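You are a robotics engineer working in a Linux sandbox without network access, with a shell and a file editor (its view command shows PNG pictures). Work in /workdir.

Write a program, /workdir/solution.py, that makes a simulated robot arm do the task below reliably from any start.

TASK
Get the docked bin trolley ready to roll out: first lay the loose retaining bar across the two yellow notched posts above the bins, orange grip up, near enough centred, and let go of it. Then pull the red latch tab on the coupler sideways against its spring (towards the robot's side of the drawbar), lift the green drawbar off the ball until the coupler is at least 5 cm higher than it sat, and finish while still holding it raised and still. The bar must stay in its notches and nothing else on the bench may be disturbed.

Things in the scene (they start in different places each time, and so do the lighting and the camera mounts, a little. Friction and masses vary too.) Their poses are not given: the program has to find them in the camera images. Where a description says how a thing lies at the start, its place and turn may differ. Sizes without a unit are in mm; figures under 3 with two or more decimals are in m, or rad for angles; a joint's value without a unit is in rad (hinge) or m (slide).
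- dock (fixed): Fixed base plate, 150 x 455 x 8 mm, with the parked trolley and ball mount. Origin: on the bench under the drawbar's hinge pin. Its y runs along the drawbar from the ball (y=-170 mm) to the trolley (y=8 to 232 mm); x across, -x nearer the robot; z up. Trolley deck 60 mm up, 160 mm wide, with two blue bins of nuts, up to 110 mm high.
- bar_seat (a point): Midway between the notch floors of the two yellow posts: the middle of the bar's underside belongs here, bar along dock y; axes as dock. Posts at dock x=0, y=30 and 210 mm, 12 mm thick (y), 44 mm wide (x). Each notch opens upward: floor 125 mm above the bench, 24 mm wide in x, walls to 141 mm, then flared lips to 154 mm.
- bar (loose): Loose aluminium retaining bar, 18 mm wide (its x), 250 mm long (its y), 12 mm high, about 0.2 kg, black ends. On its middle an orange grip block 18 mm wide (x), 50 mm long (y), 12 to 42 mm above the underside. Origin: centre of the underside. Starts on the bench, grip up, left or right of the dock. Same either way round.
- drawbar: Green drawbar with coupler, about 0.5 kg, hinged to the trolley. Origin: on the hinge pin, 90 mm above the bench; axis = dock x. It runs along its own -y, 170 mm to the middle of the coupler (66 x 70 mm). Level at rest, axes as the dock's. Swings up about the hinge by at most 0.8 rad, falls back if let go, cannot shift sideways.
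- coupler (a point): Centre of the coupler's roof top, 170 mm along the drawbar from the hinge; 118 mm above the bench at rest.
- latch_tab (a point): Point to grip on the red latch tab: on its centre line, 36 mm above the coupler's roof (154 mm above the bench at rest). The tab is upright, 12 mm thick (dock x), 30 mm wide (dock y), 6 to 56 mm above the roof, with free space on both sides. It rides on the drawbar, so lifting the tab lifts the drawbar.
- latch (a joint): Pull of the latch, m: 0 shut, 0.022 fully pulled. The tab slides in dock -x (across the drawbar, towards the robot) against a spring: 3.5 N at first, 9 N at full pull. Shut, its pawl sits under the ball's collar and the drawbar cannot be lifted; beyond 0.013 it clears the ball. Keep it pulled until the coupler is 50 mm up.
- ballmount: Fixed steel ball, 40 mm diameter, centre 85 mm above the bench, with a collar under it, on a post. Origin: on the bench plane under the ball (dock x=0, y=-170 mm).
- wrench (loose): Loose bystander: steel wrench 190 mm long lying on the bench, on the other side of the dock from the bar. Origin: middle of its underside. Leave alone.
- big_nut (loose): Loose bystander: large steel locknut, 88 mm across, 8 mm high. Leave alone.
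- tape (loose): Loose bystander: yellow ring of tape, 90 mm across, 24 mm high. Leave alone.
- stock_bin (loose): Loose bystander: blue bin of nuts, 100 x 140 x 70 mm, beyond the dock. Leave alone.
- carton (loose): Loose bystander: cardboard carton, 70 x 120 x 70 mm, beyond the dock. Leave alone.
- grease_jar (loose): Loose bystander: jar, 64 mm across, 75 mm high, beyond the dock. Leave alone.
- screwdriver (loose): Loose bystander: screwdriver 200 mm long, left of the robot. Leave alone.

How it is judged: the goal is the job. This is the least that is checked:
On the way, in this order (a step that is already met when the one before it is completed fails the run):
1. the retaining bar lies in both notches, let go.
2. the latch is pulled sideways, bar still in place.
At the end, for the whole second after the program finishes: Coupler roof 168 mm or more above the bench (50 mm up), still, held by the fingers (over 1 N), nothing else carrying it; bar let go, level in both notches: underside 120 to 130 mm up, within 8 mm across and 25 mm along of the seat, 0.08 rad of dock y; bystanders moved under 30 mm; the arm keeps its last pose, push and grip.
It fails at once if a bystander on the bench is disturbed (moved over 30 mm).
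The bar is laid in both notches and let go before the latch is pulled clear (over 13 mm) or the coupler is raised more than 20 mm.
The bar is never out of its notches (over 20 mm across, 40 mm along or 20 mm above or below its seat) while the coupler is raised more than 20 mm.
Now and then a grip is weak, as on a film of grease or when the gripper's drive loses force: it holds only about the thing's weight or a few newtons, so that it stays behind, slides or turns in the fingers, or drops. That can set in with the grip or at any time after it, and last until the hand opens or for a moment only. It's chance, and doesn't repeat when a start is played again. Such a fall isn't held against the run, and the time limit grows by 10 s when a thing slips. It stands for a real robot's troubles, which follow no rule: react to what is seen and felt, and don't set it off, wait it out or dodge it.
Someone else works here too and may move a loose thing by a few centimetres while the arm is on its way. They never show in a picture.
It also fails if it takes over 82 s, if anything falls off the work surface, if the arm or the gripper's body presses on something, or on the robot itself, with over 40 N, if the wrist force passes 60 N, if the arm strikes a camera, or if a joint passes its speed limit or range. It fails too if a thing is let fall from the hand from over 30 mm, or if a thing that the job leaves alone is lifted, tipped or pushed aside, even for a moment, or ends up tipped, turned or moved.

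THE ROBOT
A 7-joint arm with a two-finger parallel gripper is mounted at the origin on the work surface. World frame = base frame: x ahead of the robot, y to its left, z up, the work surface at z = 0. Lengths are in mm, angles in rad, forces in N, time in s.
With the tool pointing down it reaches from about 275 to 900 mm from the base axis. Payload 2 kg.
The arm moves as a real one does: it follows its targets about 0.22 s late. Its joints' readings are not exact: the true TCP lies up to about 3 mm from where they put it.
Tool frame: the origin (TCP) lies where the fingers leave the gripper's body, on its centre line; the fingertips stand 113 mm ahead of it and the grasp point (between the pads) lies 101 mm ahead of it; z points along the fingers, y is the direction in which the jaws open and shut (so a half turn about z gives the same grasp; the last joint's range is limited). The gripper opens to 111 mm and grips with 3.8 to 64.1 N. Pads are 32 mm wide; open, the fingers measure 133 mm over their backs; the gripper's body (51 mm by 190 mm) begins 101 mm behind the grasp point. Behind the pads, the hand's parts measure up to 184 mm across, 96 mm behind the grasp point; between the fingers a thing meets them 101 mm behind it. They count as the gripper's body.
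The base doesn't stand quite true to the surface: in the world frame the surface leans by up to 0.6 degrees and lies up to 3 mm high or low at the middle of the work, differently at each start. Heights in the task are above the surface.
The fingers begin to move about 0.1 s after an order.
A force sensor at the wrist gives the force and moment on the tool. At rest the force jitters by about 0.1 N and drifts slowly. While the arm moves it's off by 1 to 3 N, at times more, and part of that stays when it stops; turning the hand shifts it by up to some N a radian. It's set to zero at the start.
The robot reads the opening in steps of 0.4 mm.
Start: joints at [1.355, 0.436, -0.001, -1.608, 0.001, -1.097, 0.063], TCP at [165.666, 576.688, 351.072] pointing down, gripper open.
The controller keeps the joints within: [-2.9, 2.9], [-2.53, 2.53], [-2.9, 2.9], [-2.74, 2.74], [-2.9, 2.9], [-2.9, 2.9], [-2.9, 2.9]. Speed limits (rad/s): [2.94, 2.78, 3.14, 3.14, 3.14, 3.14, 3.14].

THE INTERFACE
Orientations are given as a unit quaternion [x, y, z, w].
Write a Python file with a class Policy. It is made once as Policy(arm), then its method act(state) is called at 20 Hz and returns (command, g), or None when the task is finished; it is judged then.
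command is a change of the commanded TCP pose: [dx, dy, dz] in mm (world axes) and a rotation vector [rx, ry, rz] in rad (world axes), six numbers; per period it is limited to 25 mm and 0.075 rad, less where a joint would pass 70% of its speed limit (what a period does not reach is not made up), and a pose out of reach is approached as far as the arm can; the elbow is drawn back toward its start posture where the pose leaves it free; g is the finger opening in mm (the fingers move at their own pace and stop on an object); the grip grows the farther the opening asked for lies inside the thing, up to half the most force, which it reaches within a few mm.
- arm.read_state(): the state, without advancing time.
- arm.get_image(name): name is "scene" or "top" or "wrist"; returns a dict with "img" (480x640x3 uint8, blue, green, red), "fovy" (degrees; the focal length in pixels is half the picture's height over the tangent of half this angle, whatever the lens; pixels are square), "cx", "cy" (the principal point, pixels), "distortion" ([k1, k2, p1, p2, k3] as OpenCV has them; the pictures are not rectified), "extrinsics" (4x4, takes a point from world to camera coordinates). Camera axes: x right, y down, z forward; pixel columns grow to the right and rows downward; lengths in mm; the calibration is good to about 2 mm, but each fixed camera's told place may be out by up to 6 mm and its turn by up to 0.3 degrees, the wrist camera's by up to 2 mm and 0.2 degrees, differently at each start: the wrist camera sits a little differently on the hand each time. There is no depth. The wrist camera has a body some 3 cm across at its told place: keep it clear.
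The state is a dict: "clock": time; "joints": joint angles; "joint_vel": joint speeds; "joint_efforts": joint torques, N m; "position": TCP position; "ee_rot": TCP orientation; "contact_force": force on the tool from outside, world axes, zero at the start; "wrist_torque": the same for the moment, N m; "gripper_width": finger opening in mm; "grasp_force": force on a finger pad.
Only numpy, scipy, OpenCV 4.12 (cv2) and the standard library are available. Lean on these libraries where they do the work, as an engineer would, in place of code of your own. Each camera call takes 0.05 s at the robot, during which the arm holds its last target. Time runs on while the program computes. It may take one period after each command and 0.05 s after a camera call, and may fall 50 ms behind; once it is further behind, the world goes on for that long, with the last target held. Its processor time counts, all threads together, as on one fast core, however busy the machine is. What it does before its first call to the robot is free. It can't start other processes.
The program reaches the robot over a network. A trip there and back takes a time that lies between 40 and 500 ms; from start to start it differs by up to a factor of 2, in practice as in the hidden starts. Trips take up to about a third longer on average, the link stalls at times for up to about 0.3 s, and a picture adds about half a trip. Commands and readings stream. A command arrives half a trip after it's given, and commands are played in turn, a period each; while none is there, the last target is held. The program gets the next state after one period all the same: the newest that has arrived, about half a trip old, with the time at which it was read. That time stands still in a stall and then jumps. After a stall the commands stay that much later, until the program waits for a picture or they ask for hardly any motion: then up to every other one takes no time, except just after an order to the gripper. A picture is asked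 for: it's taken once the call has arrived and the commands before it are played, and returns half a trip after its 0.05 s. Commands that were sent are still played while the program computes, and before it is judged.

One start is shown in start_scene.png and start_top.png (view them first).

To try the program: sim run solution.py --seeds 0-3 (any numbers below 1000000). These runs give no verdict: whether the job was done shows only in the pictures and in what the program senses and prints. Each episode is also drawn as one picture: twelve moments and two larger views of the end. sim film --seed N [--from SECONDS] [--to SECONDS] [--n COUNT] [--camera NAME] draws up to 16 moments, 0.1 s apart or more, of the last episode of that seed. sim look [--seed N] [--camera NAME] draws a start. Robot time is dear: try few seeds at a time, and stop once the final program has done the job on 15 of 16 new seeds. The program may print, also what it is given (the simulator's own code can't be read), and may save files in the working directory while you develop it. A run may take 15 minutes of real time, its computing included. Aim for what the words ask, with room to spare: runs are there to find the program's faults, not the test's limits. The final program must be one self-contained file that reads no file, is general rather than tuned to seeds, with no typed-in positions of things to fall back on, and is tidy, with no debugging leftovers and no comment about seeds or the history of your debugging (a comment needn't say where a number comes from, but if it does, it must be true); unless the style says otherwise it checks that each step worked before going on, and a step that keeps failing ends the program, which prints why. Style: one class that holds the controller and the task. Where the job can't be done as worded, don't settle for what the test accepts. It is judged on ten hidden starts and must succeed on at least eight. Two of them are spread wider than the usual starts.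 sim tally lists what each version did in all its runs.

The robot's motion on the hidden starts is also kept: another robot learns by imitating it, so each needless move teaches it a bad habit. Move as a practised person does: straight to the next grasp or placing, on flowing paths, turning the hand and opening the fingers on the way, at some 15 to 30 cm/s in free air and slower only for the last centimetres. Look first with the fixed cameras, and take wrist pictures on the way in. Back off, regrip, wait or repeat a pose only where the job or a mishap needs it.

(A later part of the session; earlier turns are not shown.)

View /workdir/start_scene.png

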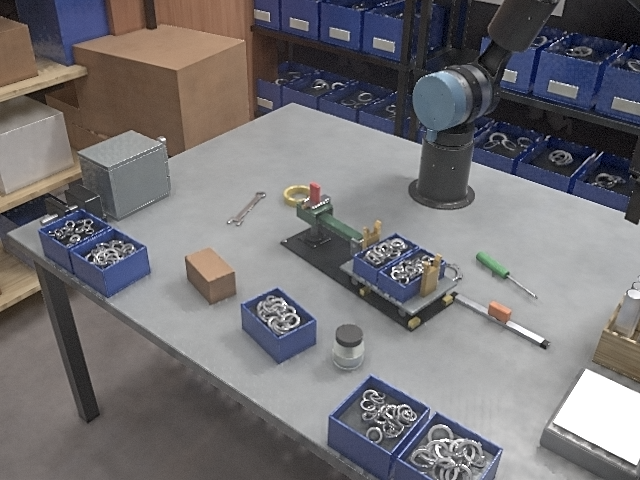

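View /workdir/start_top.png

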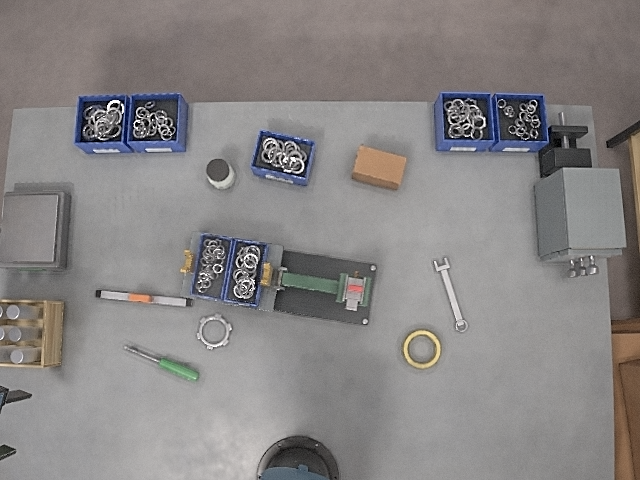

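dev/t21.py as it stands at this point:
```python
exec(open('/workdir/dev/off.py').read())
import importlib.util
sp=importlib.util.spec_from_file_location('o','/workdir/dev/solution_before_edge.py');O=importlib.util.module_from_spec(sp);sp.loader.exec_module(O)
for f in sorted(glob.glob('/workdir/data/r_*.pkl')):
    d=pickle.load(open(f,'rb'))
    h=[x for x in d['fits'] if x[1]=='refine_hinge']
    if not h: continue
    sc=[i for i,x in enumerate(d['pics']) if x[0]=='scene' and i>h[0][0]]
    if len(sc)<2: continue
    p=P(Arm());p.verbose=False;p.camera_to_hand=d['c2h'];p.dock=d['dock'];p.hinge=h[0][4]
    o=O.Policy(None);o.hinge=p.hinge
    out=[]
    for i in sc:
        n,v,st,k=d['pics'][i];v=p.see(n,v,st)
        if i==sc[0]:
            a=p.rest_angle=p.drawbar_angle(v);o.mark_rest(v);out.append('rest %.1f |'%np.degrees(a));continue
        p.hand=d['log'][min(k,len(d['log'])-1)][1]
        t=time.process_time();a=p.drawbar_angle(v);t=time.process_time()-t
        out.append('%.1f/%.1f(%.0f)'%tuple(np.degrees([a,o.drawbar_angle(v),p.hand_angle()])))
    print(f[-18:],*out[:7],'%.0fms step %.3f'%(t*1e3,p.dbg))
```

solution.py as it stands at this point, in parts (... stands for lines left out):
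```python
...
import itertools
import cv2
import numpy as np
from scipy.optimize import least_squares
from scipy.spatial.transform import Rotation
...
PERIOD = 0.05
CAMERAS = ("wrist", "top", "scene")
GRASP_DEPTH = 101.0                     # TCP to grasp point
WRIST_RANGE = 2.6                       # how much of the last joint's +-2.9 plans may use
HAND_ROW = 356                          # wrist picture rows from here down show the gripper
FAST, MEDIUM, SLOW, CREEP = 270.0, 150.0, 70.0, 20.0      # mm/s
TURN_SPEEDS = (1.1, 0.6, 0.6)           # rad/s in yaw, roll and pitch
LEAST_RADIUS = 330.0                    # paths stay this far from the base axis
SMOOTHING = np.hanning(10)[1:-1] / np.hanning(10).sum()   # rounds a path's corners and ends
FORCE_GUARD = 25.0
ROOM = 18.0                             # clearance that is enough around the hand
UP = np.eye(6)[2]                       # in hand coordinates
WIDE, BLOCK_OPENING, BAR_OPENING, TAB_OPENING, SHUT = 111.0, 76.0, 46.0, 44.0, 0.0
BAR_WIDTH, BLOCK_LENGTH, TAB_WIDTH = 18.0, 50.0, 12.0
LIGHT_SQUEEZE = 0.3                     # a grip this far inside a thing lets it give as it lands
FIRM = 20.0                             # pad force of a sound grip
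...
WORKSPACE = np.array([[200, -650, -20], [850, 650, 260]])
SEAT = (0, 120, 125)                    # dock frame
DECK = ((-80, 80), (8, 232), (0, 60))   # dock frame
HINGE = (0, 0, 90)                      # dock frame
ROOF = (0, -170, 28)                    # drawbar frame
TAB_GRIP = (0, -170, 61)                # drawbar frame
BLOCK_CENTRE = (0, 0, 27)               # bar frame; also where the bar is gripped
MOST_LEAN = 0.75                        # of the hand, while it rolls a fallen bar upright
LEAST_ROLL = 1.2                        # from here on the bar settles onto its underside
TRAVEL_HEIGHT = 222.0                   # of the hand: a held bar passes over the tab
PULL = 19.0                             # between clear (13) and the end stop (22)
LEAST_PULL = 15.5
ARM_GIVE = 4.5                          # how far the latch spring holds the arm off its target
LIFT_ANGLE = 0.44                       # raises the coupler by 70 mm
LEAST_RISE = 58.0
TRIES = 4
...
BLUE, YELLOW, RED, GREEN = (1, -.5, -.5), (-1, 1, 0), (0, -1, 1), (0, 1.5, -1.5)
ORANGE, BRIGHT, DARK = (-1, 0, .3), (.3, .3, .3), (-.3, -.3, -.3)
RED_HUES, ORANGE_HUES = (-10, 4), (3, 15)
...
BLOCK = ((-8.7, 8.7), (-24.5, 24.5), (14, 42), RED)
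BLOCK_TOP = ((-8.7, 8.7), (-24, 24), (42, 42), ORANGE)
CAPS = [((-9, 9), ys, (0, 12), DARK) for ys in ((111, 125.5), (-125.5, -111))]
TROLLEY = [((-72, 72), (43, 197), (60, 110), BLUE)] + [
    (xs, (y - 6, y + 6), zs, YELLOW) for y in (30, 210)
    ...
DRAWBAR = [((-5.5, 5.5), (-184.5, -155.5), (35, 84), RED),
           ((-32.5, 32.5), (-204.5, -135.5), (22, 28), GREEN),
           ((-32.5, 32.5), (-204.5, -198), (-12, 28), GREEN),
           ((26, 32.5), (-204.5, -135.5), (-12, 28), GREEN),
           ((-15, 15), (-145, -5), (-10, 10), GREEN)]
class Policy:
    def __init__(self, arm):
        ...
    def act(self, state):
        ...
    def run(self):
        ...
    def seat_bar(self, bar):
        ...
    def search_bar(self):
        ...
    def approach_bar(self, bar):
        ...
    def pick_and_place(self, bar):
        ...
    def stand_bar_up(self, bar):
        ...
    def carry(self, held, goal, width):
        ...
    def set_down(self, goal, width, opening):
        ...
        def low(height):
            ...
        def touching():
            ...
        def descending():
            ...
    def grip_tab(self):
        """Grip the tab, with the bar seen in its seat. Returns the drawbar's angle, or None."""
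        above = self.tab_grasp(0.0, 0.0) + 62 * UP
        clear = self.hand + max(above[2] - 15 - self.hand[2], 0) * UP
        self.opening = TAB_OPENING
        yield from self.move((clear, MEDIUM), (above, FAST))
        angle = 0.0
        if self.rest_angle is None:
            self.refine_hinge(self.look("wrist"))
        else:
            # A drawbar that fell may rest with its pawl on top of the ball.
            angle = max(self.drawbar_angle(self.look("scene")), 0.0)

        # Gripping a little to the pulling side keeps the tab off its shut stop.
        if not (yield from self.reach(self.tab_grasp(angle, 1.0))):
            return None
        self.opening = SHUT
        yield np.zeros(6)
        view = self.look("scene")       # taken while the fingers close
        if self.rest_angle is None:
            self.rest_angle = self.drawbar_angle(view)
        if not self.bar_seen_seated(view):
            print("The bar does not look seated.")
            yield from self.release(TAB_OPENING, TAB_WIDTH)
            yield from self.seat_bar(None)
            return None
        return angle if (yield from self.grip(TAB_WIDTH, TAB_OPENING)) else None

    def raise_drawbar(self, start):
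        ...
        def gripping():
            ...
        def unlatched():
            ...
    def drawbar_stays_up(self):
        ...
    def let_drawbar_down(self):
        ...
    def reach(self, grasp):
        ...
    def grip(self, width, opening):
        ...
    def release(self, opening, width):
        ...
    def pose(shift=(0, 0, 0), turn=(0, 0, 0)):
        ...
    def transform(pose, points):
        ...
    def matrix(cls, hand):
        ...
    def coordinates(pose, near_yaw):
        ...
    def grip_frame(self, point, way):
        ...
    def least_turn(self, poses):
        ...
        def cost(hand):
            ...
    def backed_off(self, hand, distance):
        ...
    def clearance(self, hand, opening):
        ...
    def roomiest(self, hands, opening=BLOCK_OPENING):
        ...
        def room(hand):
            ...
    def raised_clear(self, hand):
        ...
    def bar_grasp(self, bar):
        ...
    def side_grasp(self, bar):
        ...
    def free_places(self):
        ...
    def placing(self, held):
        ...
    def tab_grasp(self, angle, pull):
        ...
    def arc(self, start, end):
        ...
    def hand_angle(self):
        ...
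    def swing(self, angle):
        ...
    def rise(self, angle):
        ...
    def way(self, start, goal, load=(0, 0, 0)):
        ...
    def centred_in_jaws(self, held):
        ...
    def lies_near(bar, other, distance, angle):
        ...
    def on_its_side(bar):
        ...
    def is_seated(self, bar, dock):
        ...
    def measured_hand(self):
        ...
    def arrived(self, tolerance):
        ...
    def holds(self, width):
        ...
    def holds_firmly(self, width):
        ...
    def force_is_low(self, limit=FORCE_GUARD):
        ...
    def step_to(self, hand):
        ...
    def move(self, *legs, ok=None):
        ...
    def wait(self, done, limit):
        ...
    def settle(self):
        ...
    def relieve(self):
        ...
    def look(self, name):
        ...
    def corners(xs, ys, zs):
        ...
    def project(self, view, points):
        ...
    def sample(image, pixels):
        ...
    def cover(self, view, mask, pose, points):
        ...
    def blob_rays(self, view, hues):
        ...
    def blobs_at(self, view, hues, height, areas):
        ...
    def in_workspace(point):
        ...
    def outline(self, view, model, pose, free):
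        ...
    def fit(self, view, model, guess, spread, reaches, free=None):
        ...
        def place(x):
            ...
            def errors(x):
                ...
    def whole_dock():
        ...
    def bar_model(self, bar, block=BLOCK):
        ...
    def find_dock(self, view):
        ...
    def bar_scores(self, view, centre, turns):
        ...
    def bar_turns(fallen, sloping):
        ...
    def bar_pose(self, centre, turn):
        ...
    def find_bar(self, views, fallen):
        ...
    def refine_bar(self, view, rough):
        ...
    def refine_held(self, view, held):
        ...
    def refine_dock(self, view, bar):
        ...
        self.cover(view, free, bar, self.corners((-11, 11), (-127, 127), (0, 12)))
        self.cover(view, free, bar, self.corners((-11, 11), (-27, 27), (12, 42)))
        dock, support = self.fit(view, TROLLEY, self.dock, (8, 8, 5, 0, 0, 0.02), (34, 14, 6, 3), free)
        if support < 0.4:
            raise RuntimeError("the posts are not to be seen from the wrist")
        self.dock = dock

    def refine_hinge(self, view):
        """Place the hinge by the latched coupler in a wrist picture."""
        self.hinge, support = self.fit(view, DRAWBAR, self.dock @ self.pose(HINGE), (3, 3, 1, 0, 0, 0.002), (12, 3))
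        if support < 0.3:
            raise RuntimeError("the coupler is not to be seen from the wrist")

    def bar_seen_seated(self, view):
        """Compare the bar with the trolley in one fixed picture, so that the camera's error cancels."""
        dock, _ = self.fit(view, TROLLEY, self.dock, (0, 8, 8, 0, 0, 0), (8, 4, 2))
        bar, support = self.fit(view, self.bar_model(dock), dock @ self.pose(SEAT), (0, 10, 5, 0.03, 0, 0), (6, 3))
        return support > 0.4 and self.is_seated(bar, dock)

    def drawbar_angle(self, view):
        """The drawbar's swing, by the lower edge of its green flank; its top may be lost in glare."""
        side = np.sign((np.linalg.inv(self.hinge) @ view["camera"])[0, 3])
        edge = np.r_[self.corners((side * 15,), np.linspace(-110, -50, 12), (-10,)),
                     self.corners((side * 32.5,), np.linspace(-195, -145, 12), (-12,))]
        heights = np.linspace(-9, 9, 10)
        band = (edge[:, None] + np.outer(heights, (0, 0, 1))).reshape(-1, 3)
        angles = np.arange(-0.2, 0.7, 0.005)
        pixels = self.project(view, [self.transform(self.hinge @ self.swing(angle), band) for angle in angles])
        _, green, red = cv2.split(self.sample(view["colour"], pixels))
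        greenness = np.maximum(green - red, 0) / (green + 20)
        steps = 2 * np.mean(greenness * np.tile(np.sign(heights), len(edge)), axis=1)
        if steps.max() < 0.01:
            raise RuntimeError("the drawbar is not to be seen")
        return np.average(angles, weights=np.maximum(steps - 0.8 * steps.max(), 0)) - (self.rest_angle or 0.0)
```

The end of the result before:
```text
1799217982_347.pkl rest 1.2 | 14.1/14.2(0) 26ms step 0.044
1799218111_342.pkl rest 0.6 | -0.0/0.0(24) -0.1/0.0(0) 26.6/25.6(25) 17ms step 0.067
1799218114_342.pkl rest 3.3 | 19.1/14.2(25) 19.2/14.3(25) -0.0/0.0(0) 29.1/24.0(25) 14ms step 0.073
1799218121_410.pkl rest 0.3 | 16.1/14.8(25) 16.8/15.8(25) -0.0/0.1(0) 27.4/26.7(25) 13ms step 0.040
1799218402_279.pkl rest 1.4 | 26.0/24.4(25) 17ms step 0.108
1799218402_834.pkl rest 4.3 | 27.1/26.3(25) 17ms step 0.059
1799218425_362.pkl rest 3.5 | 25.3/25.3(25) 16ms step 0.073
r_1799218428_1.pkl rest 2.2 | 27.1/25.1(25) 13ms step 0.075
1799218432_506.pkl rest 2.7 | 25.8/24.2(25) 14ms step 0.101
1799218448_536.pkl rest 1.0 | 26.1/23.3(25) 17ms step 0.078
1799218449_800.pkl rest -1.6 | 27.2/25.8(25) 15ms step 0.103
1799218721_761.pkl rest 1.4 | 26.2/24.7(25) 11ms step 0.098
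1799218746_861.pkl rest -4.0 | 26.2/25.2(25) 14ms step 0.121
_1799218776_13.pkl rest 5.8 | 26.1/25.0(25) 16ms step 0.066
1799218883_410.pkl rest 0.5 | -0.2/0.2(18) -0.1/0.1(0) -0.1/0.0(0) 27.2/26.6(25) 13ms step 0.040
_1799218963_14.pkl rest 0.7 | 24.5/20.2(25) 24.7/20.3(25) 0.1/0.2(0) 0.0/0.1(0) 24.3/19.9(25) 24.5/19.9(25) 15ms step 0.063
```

```bash
cd /workdir && cat > dev/t23.py <<'E'
exec(open('/workdir/dev/off.py').read())
cases=[]
for f in sorted(glob.glob('/workdir/data/r_*.pkl')):
    d=pickle.load(open(f,'rb'))
    h=[x for x in d['fits'] if x[1]=='refine_hinge']
    if not h: continue
    sc=[i for i,x in enumerate(d['pics']) if x[0]=='scene' and i>h[0][0]]
    if len(sc)<2 or '7982' in f: continue
    p=P(Arm());p.verbose=False;p.camera_to_hand=d['c2h'];p.dock=d['dock'];p.hinge=h[0][4]
    cases.append((p,[p.see(*d['pics'][i][:3]) for i in (sc[0],sc[1] if '963' in f else sc[-1])]))
def ang(self,view,beam,H,mode):
        side=1
        edge=self.corners((side * 32.5,), np.linspace(-195, -145, 12), (-12,))
        if beam: edge=np.r_[edge,self.corners((side * 15,), np.linspace(-110, -50, 12), (-10,))]
        heights = np.linspace(-H, H, 10)
        band = (edge[:, None] + np.outer(heights, (0, 0, 1))).reshape(-1, 3)
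        angles = np.arange(-0.2, 0.7, 0.005)
        pixels = self.project(view, [self.transform(self.hinge @ self.swing(angle), band) for angle in angles])
        _, green, red = cv2.split(self.sample(view["colour"], pixels))
        g=green-red
        if mode=='norm': g=np.maximum(g,0)/(green+20)
        if mode=='n100': g=g/(green+100)
        if mode=='n200': g=g/(green+200)
        if mode=='pos': g=np.maximum(g,0)
        if mode=='clip': g=np.clip(g,-20,20)
        steps = 2 * np.mean(g * np.tile(np.sign(heights), len(edge)), axis=1)
        return np.average(angles, weights=np.maximum(steps - 0.8 * steps.max(), 0)),steps.max()
np.set_printoptions(precision=1)
for beam in (0,1):
  for H in (9,14):
    for mode in ('norm','n100','n200','raw','pos','clip'):
      r=np.array([[ang(p,v,beam,H,mode) for v in vs] for p,vs in cases])
      e=np.degrees(r[:,1,0]-r[:,0,0]-.44);print(beam,H,mode.ljust(5),e,'sd %.2f min step %.3f'%(e.std(),r[...,1].min()))
E
python3 dev/t23.py
```

```text
0 9 norm  [ 0.4  0.1  0.5 -0.2  0.8  0.1  0.7  1.1  0.7  0.6  0.6  0.8  0.8  0.4 -1. ] sd 0.49 min step 0.036
0 9 n100  [-38.8   0.1   0.5  -0.2   0.9   0.1   0.8   0.6   0.7   0.6   0.6  -2.1   0.    0.4  -1. ] sd 9.74 min step 0.022
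0 9 n200  [-38.7   0.2   0.6  -0.3   0.9   0.1   0.8   0.6   0.7   0.6   0.6   0.9   0.    0.5  -1.1] sd 9.77 min step 0.014
0 9 raw   [-38.8   4.9   0.9  -0.4   1.   -0.    0.6   0.4   0.6   0.6   0.6   0.9  -0.    0.8  -3.3] sd 9.93 min step 4.054
0 9 pos   [ 0.4  4.9  0.9 -0.4  1.   0.1  0.4  1.2  0.9  0.6  0.6  0.9  1.1  0.8 -1. ] sd 1.23 min step 4.054
0 9 clip  [ 0.2  0.3  0.9 -0.3  0.9 -0.   0.1  0.5  0.6  0.5  0.4  1.4  0.3  0.8 -1.3] sd 0.60 min step 4.054
0 14 norm  [ 0.5  0.1  0.9 -0.3  0.9  0.1  0.5  1.1  0.8  0.6  0.6  1.   0.8  0.9 -1. ] sd 0.55 min step 0.047
0 14 n100  [-38.8   0.2   1.   -0.3   0.8   0.    0.7  -0.8   0.8   0.6   0.7  -0.7   0.1   1.   -1.2] sd 9.75 min step 0.029
0 14 n200  [-38.8   0.2   1.1  -0.4   0.9   0.    0.6   0.5   0.8   0.6   0.7   1.1   0.1   1.   -2. ] sd 9.80 min step 0.020
0 14 raw   [-38.9   4.7   1.3  -0.5   0.9  -0.1   0.5   0.4   0.7   0.6   0.6   1.1   0.    1.3  -4.3] sd 9.97 min step 5.823
0 14 pos   [ 0.5  4.7  1.3 -0.4  1.   0.1  0.3  1.2  1.   0.6  0.6  1.1  1.   1.3 -1. ] sd 1.20 min step 5.823
0 14 clip  [ 0.3  0.4  1.3 -0.3  0.8 -0.1 -0.1  0.4  0.7  0.4  0.5  1.4  0.4  1.3 -1.3] sd 0.68 min step 5.823
1 9 norm  [ 1.4  3.9  2.2  0.8  1.9  0.   1.9  0.6  0.9  1.9  1.   1.   0.9  2.  -0.7] sd 1.03 min step 0.040
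1 9 n100  [-1.2  5.1  2.1  0.2  1.4  0.1  1.6  0.3  0.8  1.4  1.   1.3 -0.   2.1 -0.7] sd 1.43 min step 0.024
1 9 n200  [ 0.4  6.8  2.2 -0.   1.2  0.1  1.4  0.3  0.8  1.2  0.9  1.3 -0.2  2.2 -0.8] sd 1.71 min step 0.016
1 9 raw   [ 0.7  8.5  3.1 -0.4  0.8  0.2  0.9  0.2  0.7  0.9  0.8  1.4 -0.7  3.5 -1.2] sd 2.28 min step 4.552
1 9 pos   [ 1.1  8.5  3.1 -0.3  0.9  0.7  0.7  0.9  1.1  0.9  0.8  1.4  0.4  3.5 -1.1] sd 2.16 min step 4.552
1 9 clip  [ 0.7  2.8  2.3 -0.2  0.7  0.2  0.3  0.4  0.7  0.8  0.6  1.7 -0.1  2.6 -1.2] sd 1.07 min step 4.552
1 14 norm  [ 1.5  1.6  2.3  0.4  1.6  0.4  1.5  0.8  0.8  1.5  1.1  1.7  1.   2.1 -1.1] sd 0.80 min step 0.055
1 14 n100  [-9.   3.2  2.3 -0.1  1.2  0.3  1.3  0.3  0.6  1.1  1.   1.7 -0.1  2.3 -1.1] sd 2.70 min step 0.034
1 14 n200  [-6.3  4.8  2.4 -0.2  1.1  0.4  1.1  0.3  0.6  1.   1.   1.6 -0.2  2.5 -1.2] sd 2.29 min step 0.023
1 14 raw   [-0.5  7.4  3.2 -0.5  0.8  0.4  0.7  0.2  0.3  0.8  0.8  1.5 -0.5  3.5 -1.5] sd 2.13 min step 6.701
1 14 pos   [ 1.4  7.4  3.2 -0.4  0.9  0.9  0.5  1.1  0.8  0.8  0.8  1.5  0.5  3.5 -1.4] sd 1.97 min step 6.701
1 14 clip  [ 0.8  2.   2.5 -0.2  0.9  0.4  0.3  0.4  0.6  0.7  0.7  1.7  0.   2.7 -1.5] sd 1.05 min step 6.608
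```

```bash
cd /workdir && python3 - <<'E'
s=open('solution.py').read()
i=s.index("    def drawbar_angle(")
s=s[:i]+'''    def drawbar_angle(self, view):
        """The drawbar's swing, by the lower edge of the coupler's flank: its top may be lost in glare."""
        side = np.copysign(32.5, (np.linalg.inv(self.hinge) @ view["camera"])[0, 3])
        band = self.corners((side,), np.linspace(-195, -145, 12), np.linspace(-11, 11, 10) - 12)
        angles = np.arange(-0.2, 0.7, 0.005)
        pixels = self.project(view, [self.transform(self.hinge @ self.swing(angle), band) for angle in angles])
        _, green, red = cv2.split(self.sample(view["colour"], pixels))
        greenness = np.maximum(green - red, 0) / (green + 20)
        on_flank = band[:, 2] > -12
        steps = greenness[:, on_flank].mean(axis=1) - greenness[:, ~on_flank].mean(axis=1)
        if steps.max() < 0.01:
            raise RuntimeError("the coupler is not to be seen")
        return np.average(angles, weights=np.maximum(steps - 0.8 * steps.max(), 0)) - (self.rest_angle or 0.0)
'''
open('solution.py','w').write(s)
E
sed -i "s/'%.0fms step %.3f'%(t\*1e3,p.dbg)/'%.0fms'%(t*1e3)/" dev/t21.py; python3 dev/t21.py; awk 'length>120' solution.py; python3 -m pyflakes solution.py 2>&1 | head; sim run solution.py --seeds 300-303
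```

```text
1799217982_347.pkl rest 0.7 | 13.7/14.2(0) 9ms
1799218111_342.pkl rest 0.6 | -0.0/0.0(24) -0.1/0.0(0) 25.6/25.6(25) 11ms
1799218114_342.pkl rest 2.6 | 14.8/14.2(25) 14.8/14.3(25) -0.0/0.0(0) 25.3/24.0(25) 10ms
1799218121_410.pkl rest -0.0 | 15.2/14.8(25) 15.7/15.8(25) -0.0/0.1(0) 25.8/26.7(25) 10ms
1799218402_279.pkl rest 1.8 | 25.0/24.4(25) 10ms
1799218402_834.pkl rest 4.0 | 26.1/26.3(25) 10ms
1799218425_362.pkl rest 2.6 | 25.3/25.3(25) 10ms
r_1799218428_1.pkl rest 2.6 | 25.8/25.1(25) 11ms
1799218432_506.pkl rest 1.4 | 26.3/24.2(25) 8ms
1799218448_536.pkl rest 0.1 | 26.0/23.3(25) 8ms
1799218449_800.pkl rest -0.6 | 25.8/25.8(25) 8ms
1799218721_761.pkl rest 1.0 | 25.8/24.7(25) 7ms
1799218746_861.pkl rest -3.7 | 26.1/25.2(25) 7ms
_1799218776_13.pkl rest 5.3 | 26.0/25.0(25) 7ms
1799218883_410.pkl rest 0.1 | -0.1/0.2(18) -0.1/0.1(0) -0.1/0.0(0) 25.8/26.6(25) 8ms
_1799218963_14.pkl rest 0.2 | 24.2/20.2(25) 24.4/20.3(25) 0.0/0.2(0) 0.0/0.1(0) 24.0/19.9(25) 24.2/19.9(25) 11ms
seed 300: ran (22.52 s, 0.1 s of it while the program computed)
  peaks (forces smoothed over 0.04 s; joint_speed as a share of its limit): {'wrist_N': 16.01, 'joint_speed': 0.35}; upsets: ['bar was moved 15 mm at 1.8 s']
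  printed:
    The bar slipped out of the fingers.
seed 301: ran (16.69 s)
  peaks (forces smoothed over 0.04 s; joint_speed as a share of its limit): {'wrist_N': 15.37, 'joint_speed': 0.4}; upsets: ['bar was moved 23 mm at 2.0 s']
seed 302: ran (19.94 s)
  peaks (forces smoothed over 0.04 s; joint_speed as a share of its limit): {'wrist_N': 16.24, 'joint_speed': 0.29}; upsets: ['bar was moved 35 mm at 4.2 s']
seed 303: ran (19.96 s)
  peaks (forces smoothed over 0.04 s; joint_speed as a share of its limit): {'wrist_N': 17.07, 'joint_speed': 0.28}
seed 300 drawn, picture: /workdir/pics/film_47_300.png
seed 301 drawn, picture: /workdir/pics/film_47_301.png
seed 302 drawn, picture: /workdir/pics/film_47_302.png
seed 303 drawn, picture: /workdir/pics/film_47_303.png
4 run
```

View /workdir/pics/film_47_300.png

```bash
cd /workdir && cat > dev/ends.py <<'E'
import sys,glob,cv2,numpy as np,os
L=[]
for s in sys.argv[1:]:
    im=cv2.imread(max(glob.glob('/workdir/pics/film_*_%s.png'%s),key=os.path.getmtime))
    a=cv2.resize(im[450:675,900:1200],None,fx=2,fy=2,interpolation=cv2.INTER_CUBIC)
    r=np.hstack([a,im[675:1125]]);cv2.putText(r,s,(10,440),0,1,(0,0,255),2);L.append(r)
cv2.imwrite('/workdir/pics/ends.png',np.vstack(L))
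E
python3 dev/ends.py 300 301 302 303
```

View /workdir/pics/ends.png

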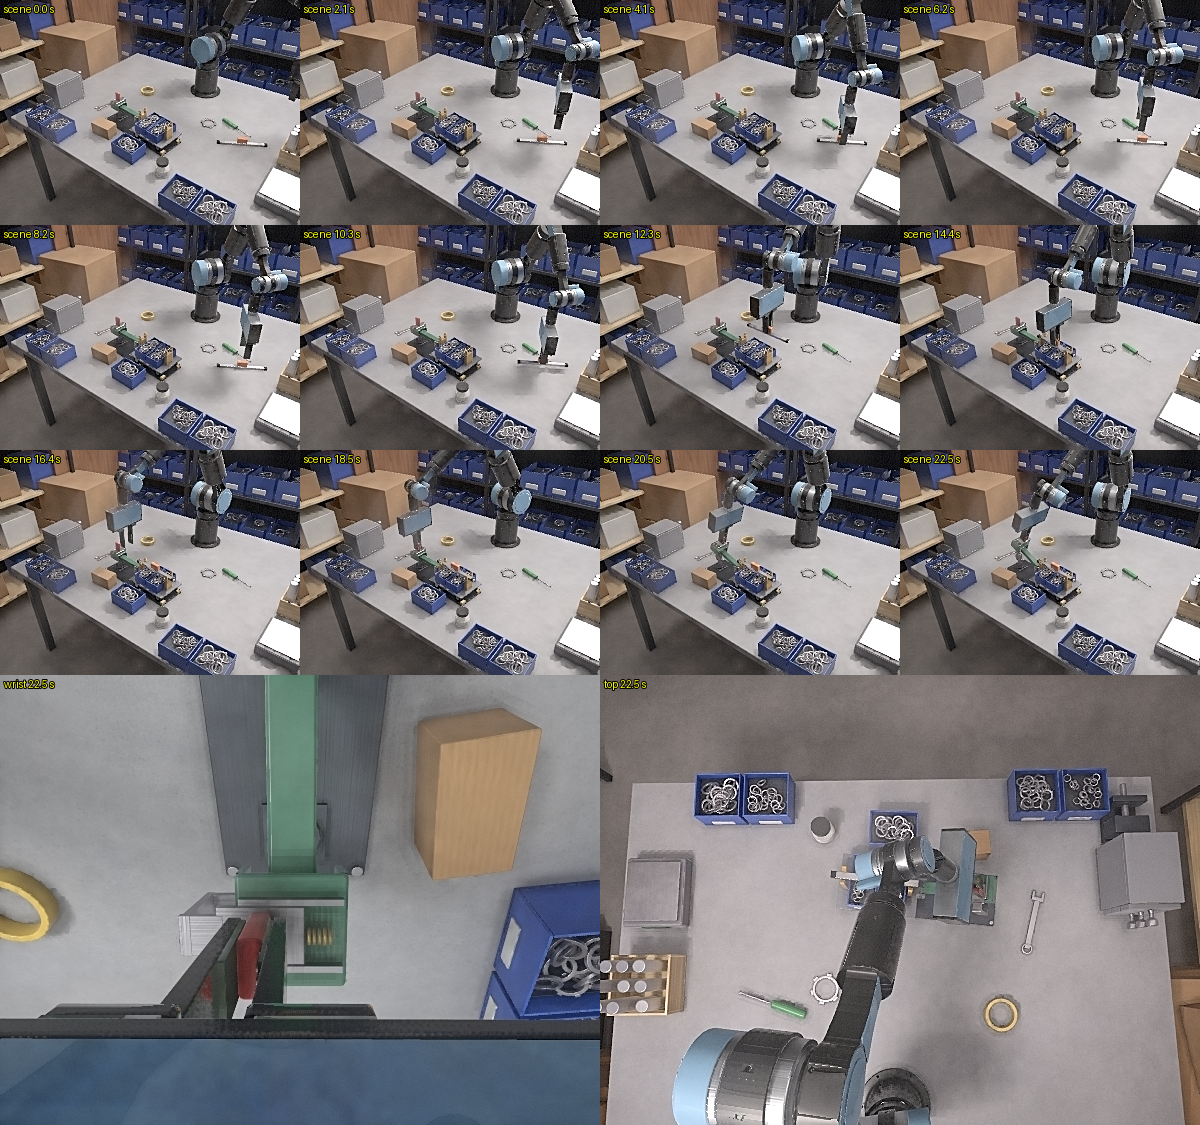

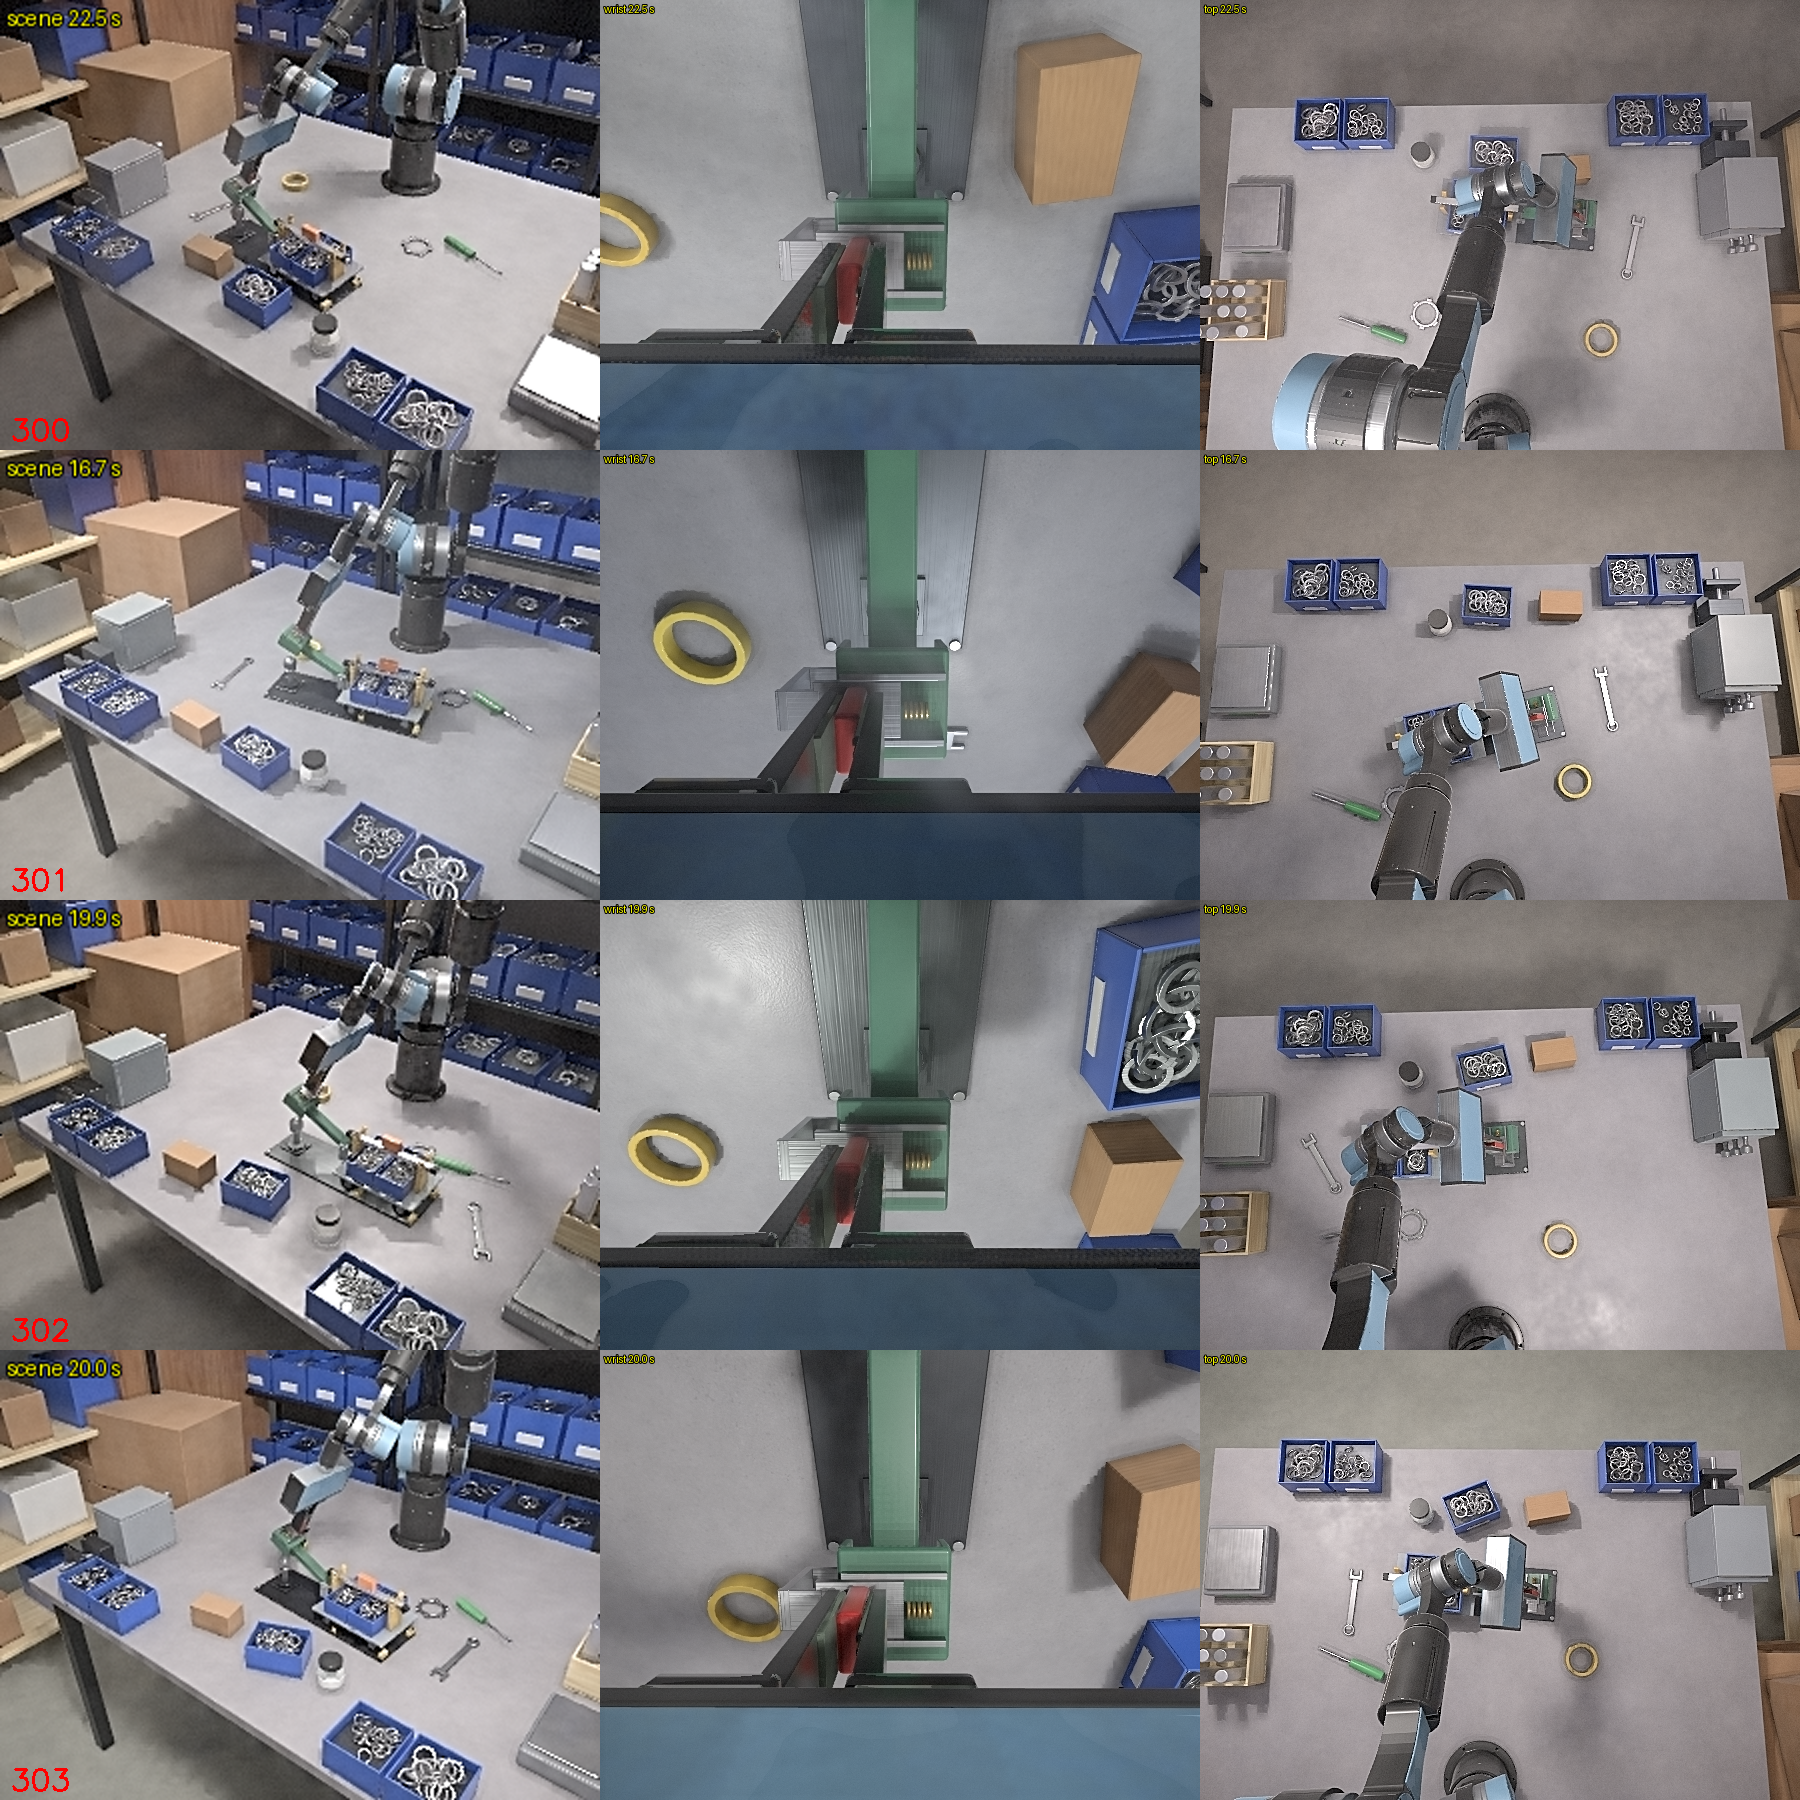

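```bash
cd /workdir && sim run solution.py --seeds 304-307 | grep -v drawn; python3 dev/ends.py 304 305 306 307
```

View /workdir/pics/ends.png

```text
seed 304: ran (21.02 s)
  peaks (forces smoothed over 0.04 s; joint_speed as a share of its limit): {'wrist_N': 16.57, 'joint_speed': 0.31}
seed 305: ran (17.56 s, 0.12 s of it while the program computed)
  peaks (forces smoothed over 0.04 s; joint_speed as a share of its limit): {'wrist_N': 13.47, 'joint_speed': 0.25}; upsets: ['bar was moved 32 mm at 1.5 s']
seed 306: ran (57.14 s, 0.48 s of it while the program computed)
  peaks (forces smoothed over 0.04 s; joint_speed as a share of its limit): {'wrist_N': 17.2, 'joint_speed': 0.43}; upsets: ['bar was moved 31 mm at 1.9 s']
  printed:
    The bar slipped out of the fingers.
    The bar lies on its side.
    The fingers missed.
    The bar is not where it was expected.
    The bar lies on its side.
seed 307: ran (17.85 s)
  peaks (forces smoothed over 0.04 s; joint_speed as a share of its limit): {'wrist_N': 15.49, 'joint_speed': 0.24}
4 run
```

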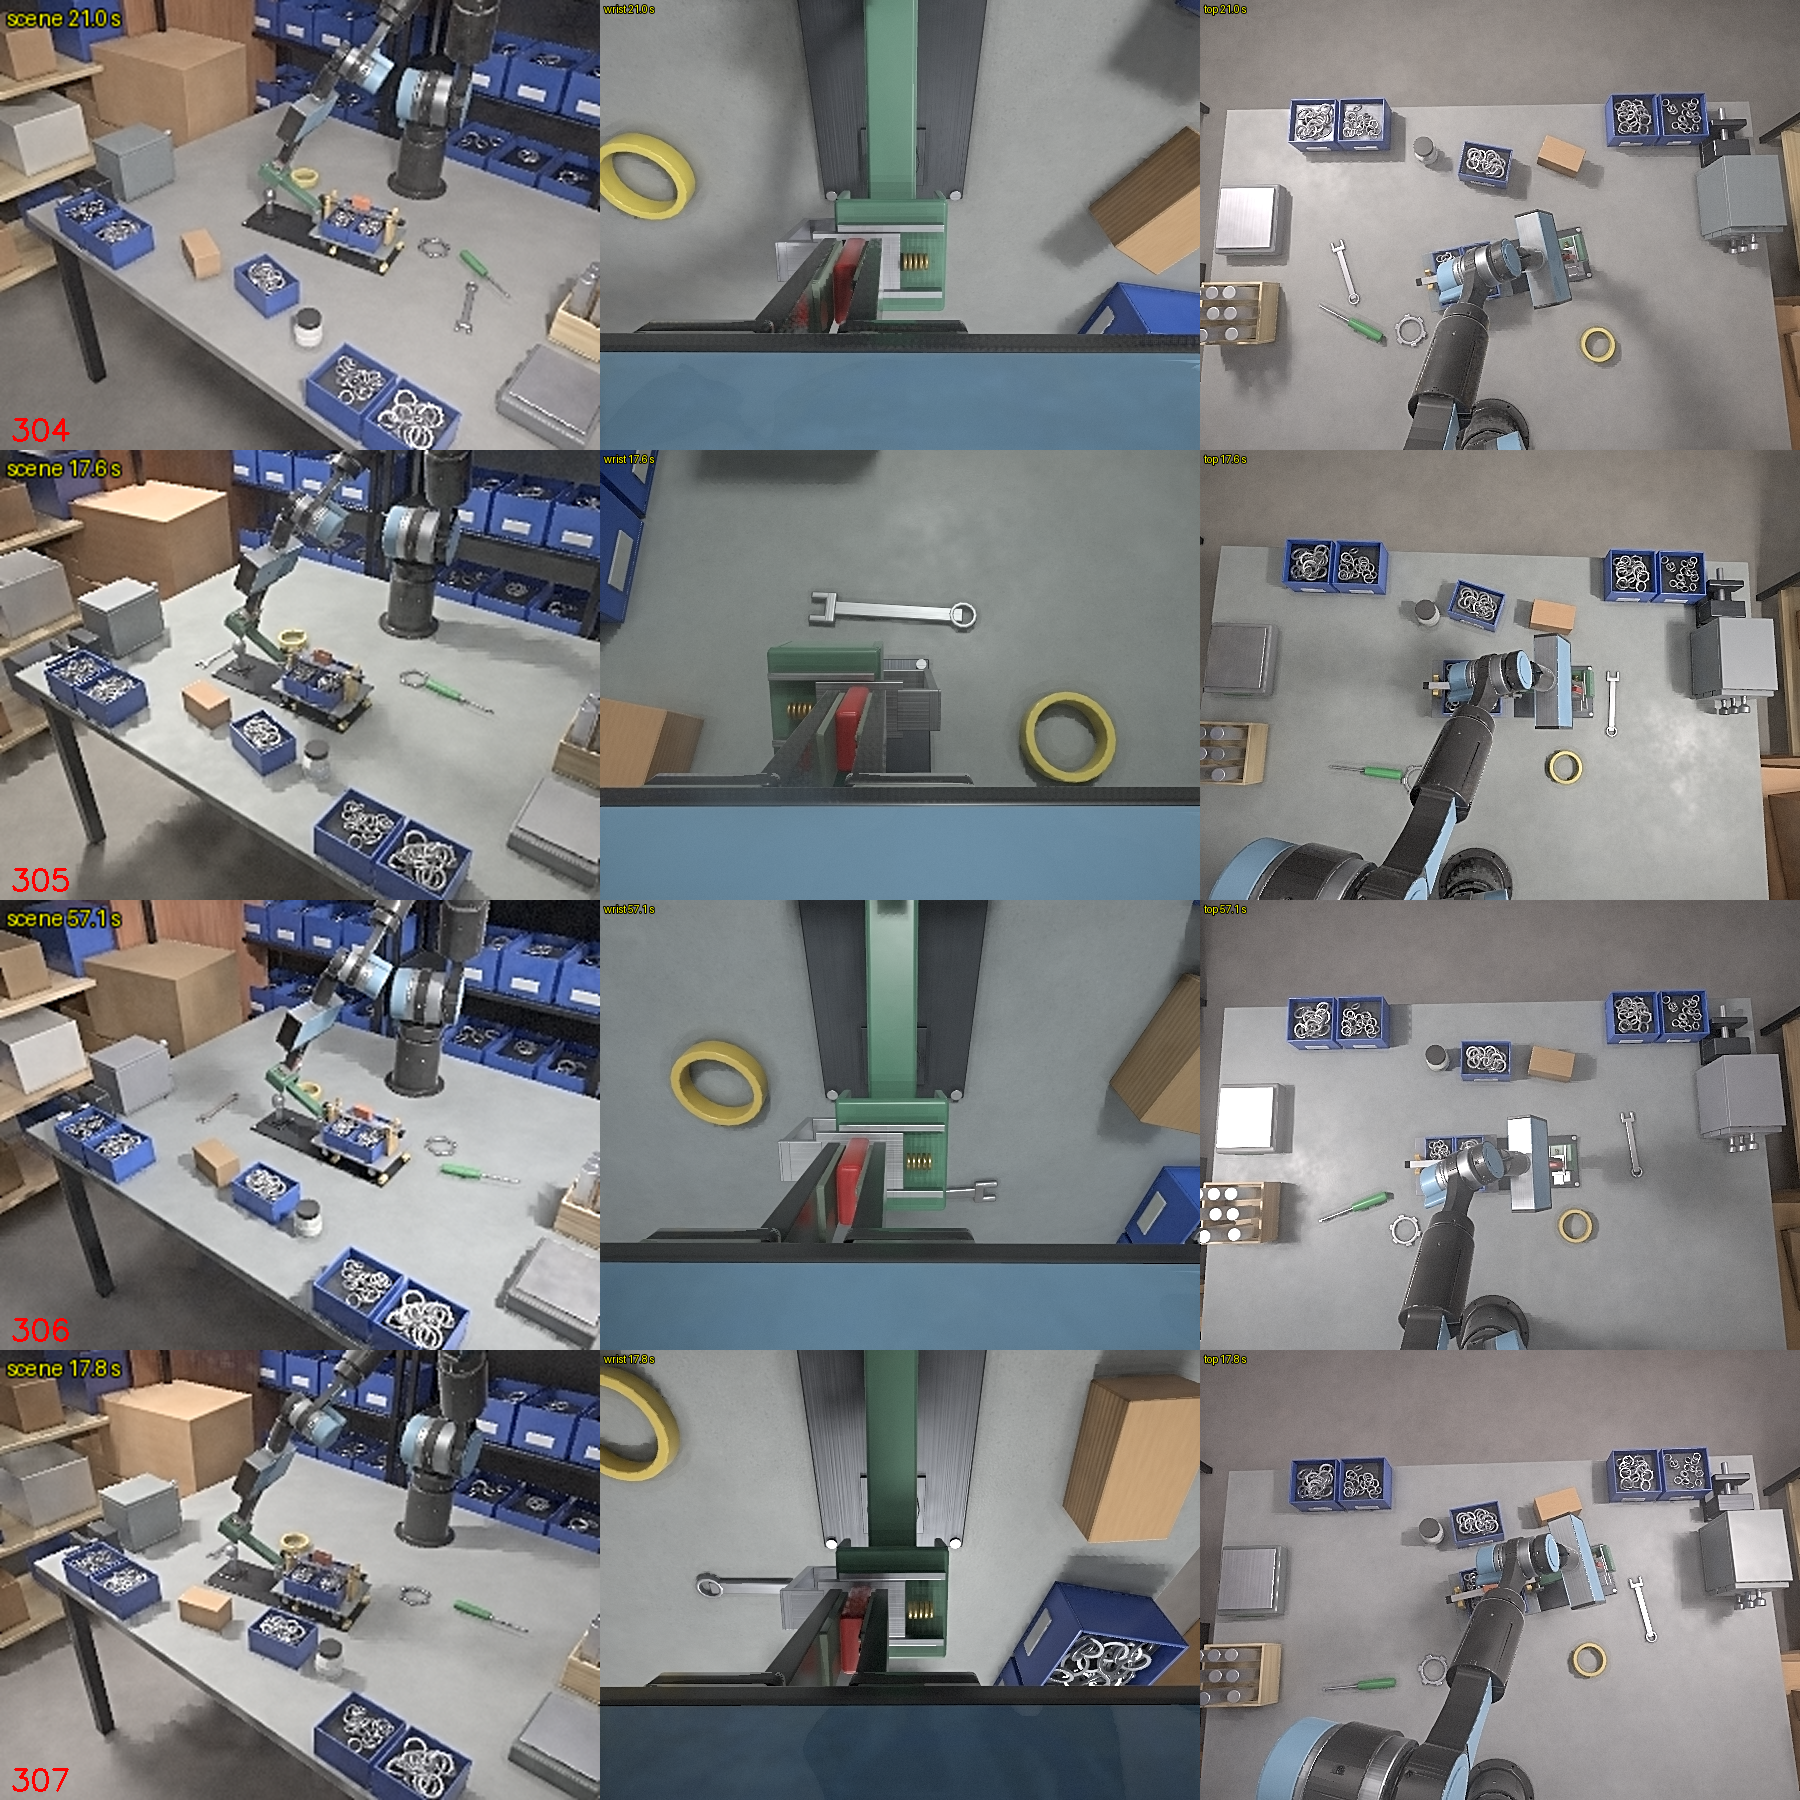

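```bash
cd /workdir && sim tally | tail -3; sim film --seed 306 --from 4 --to 42 --n 16 --camera scene; sim film --seed 306 --from 4 --to 42 --n 16 --camera wrist
```

```text
version 13, dev/logged.py: 1 runs, on seeds 12; peak wrist force 22 N, highest fall 0 mm, largest shift of a thing to be left alone 0 mm
version 14, dev/logged.py: 1 runs, on seeds 6; peak wrist force 16 N, highest fall 137 mm, largest shift of a thing to be left alone 0 mm
version 15, solution.py as it stands: 8 runs, on seeds 300-307; peak wrist force 17 N, highest fall 2 mm, largest shift of a thing to be left alone 0 mm
picture: /workdir/pics/part_2_306.png
picture: /workdir/pics/part_3_306.png
```

View /workdir/pics/part_2_306.png

View /workdir/pics/part_3_306.png

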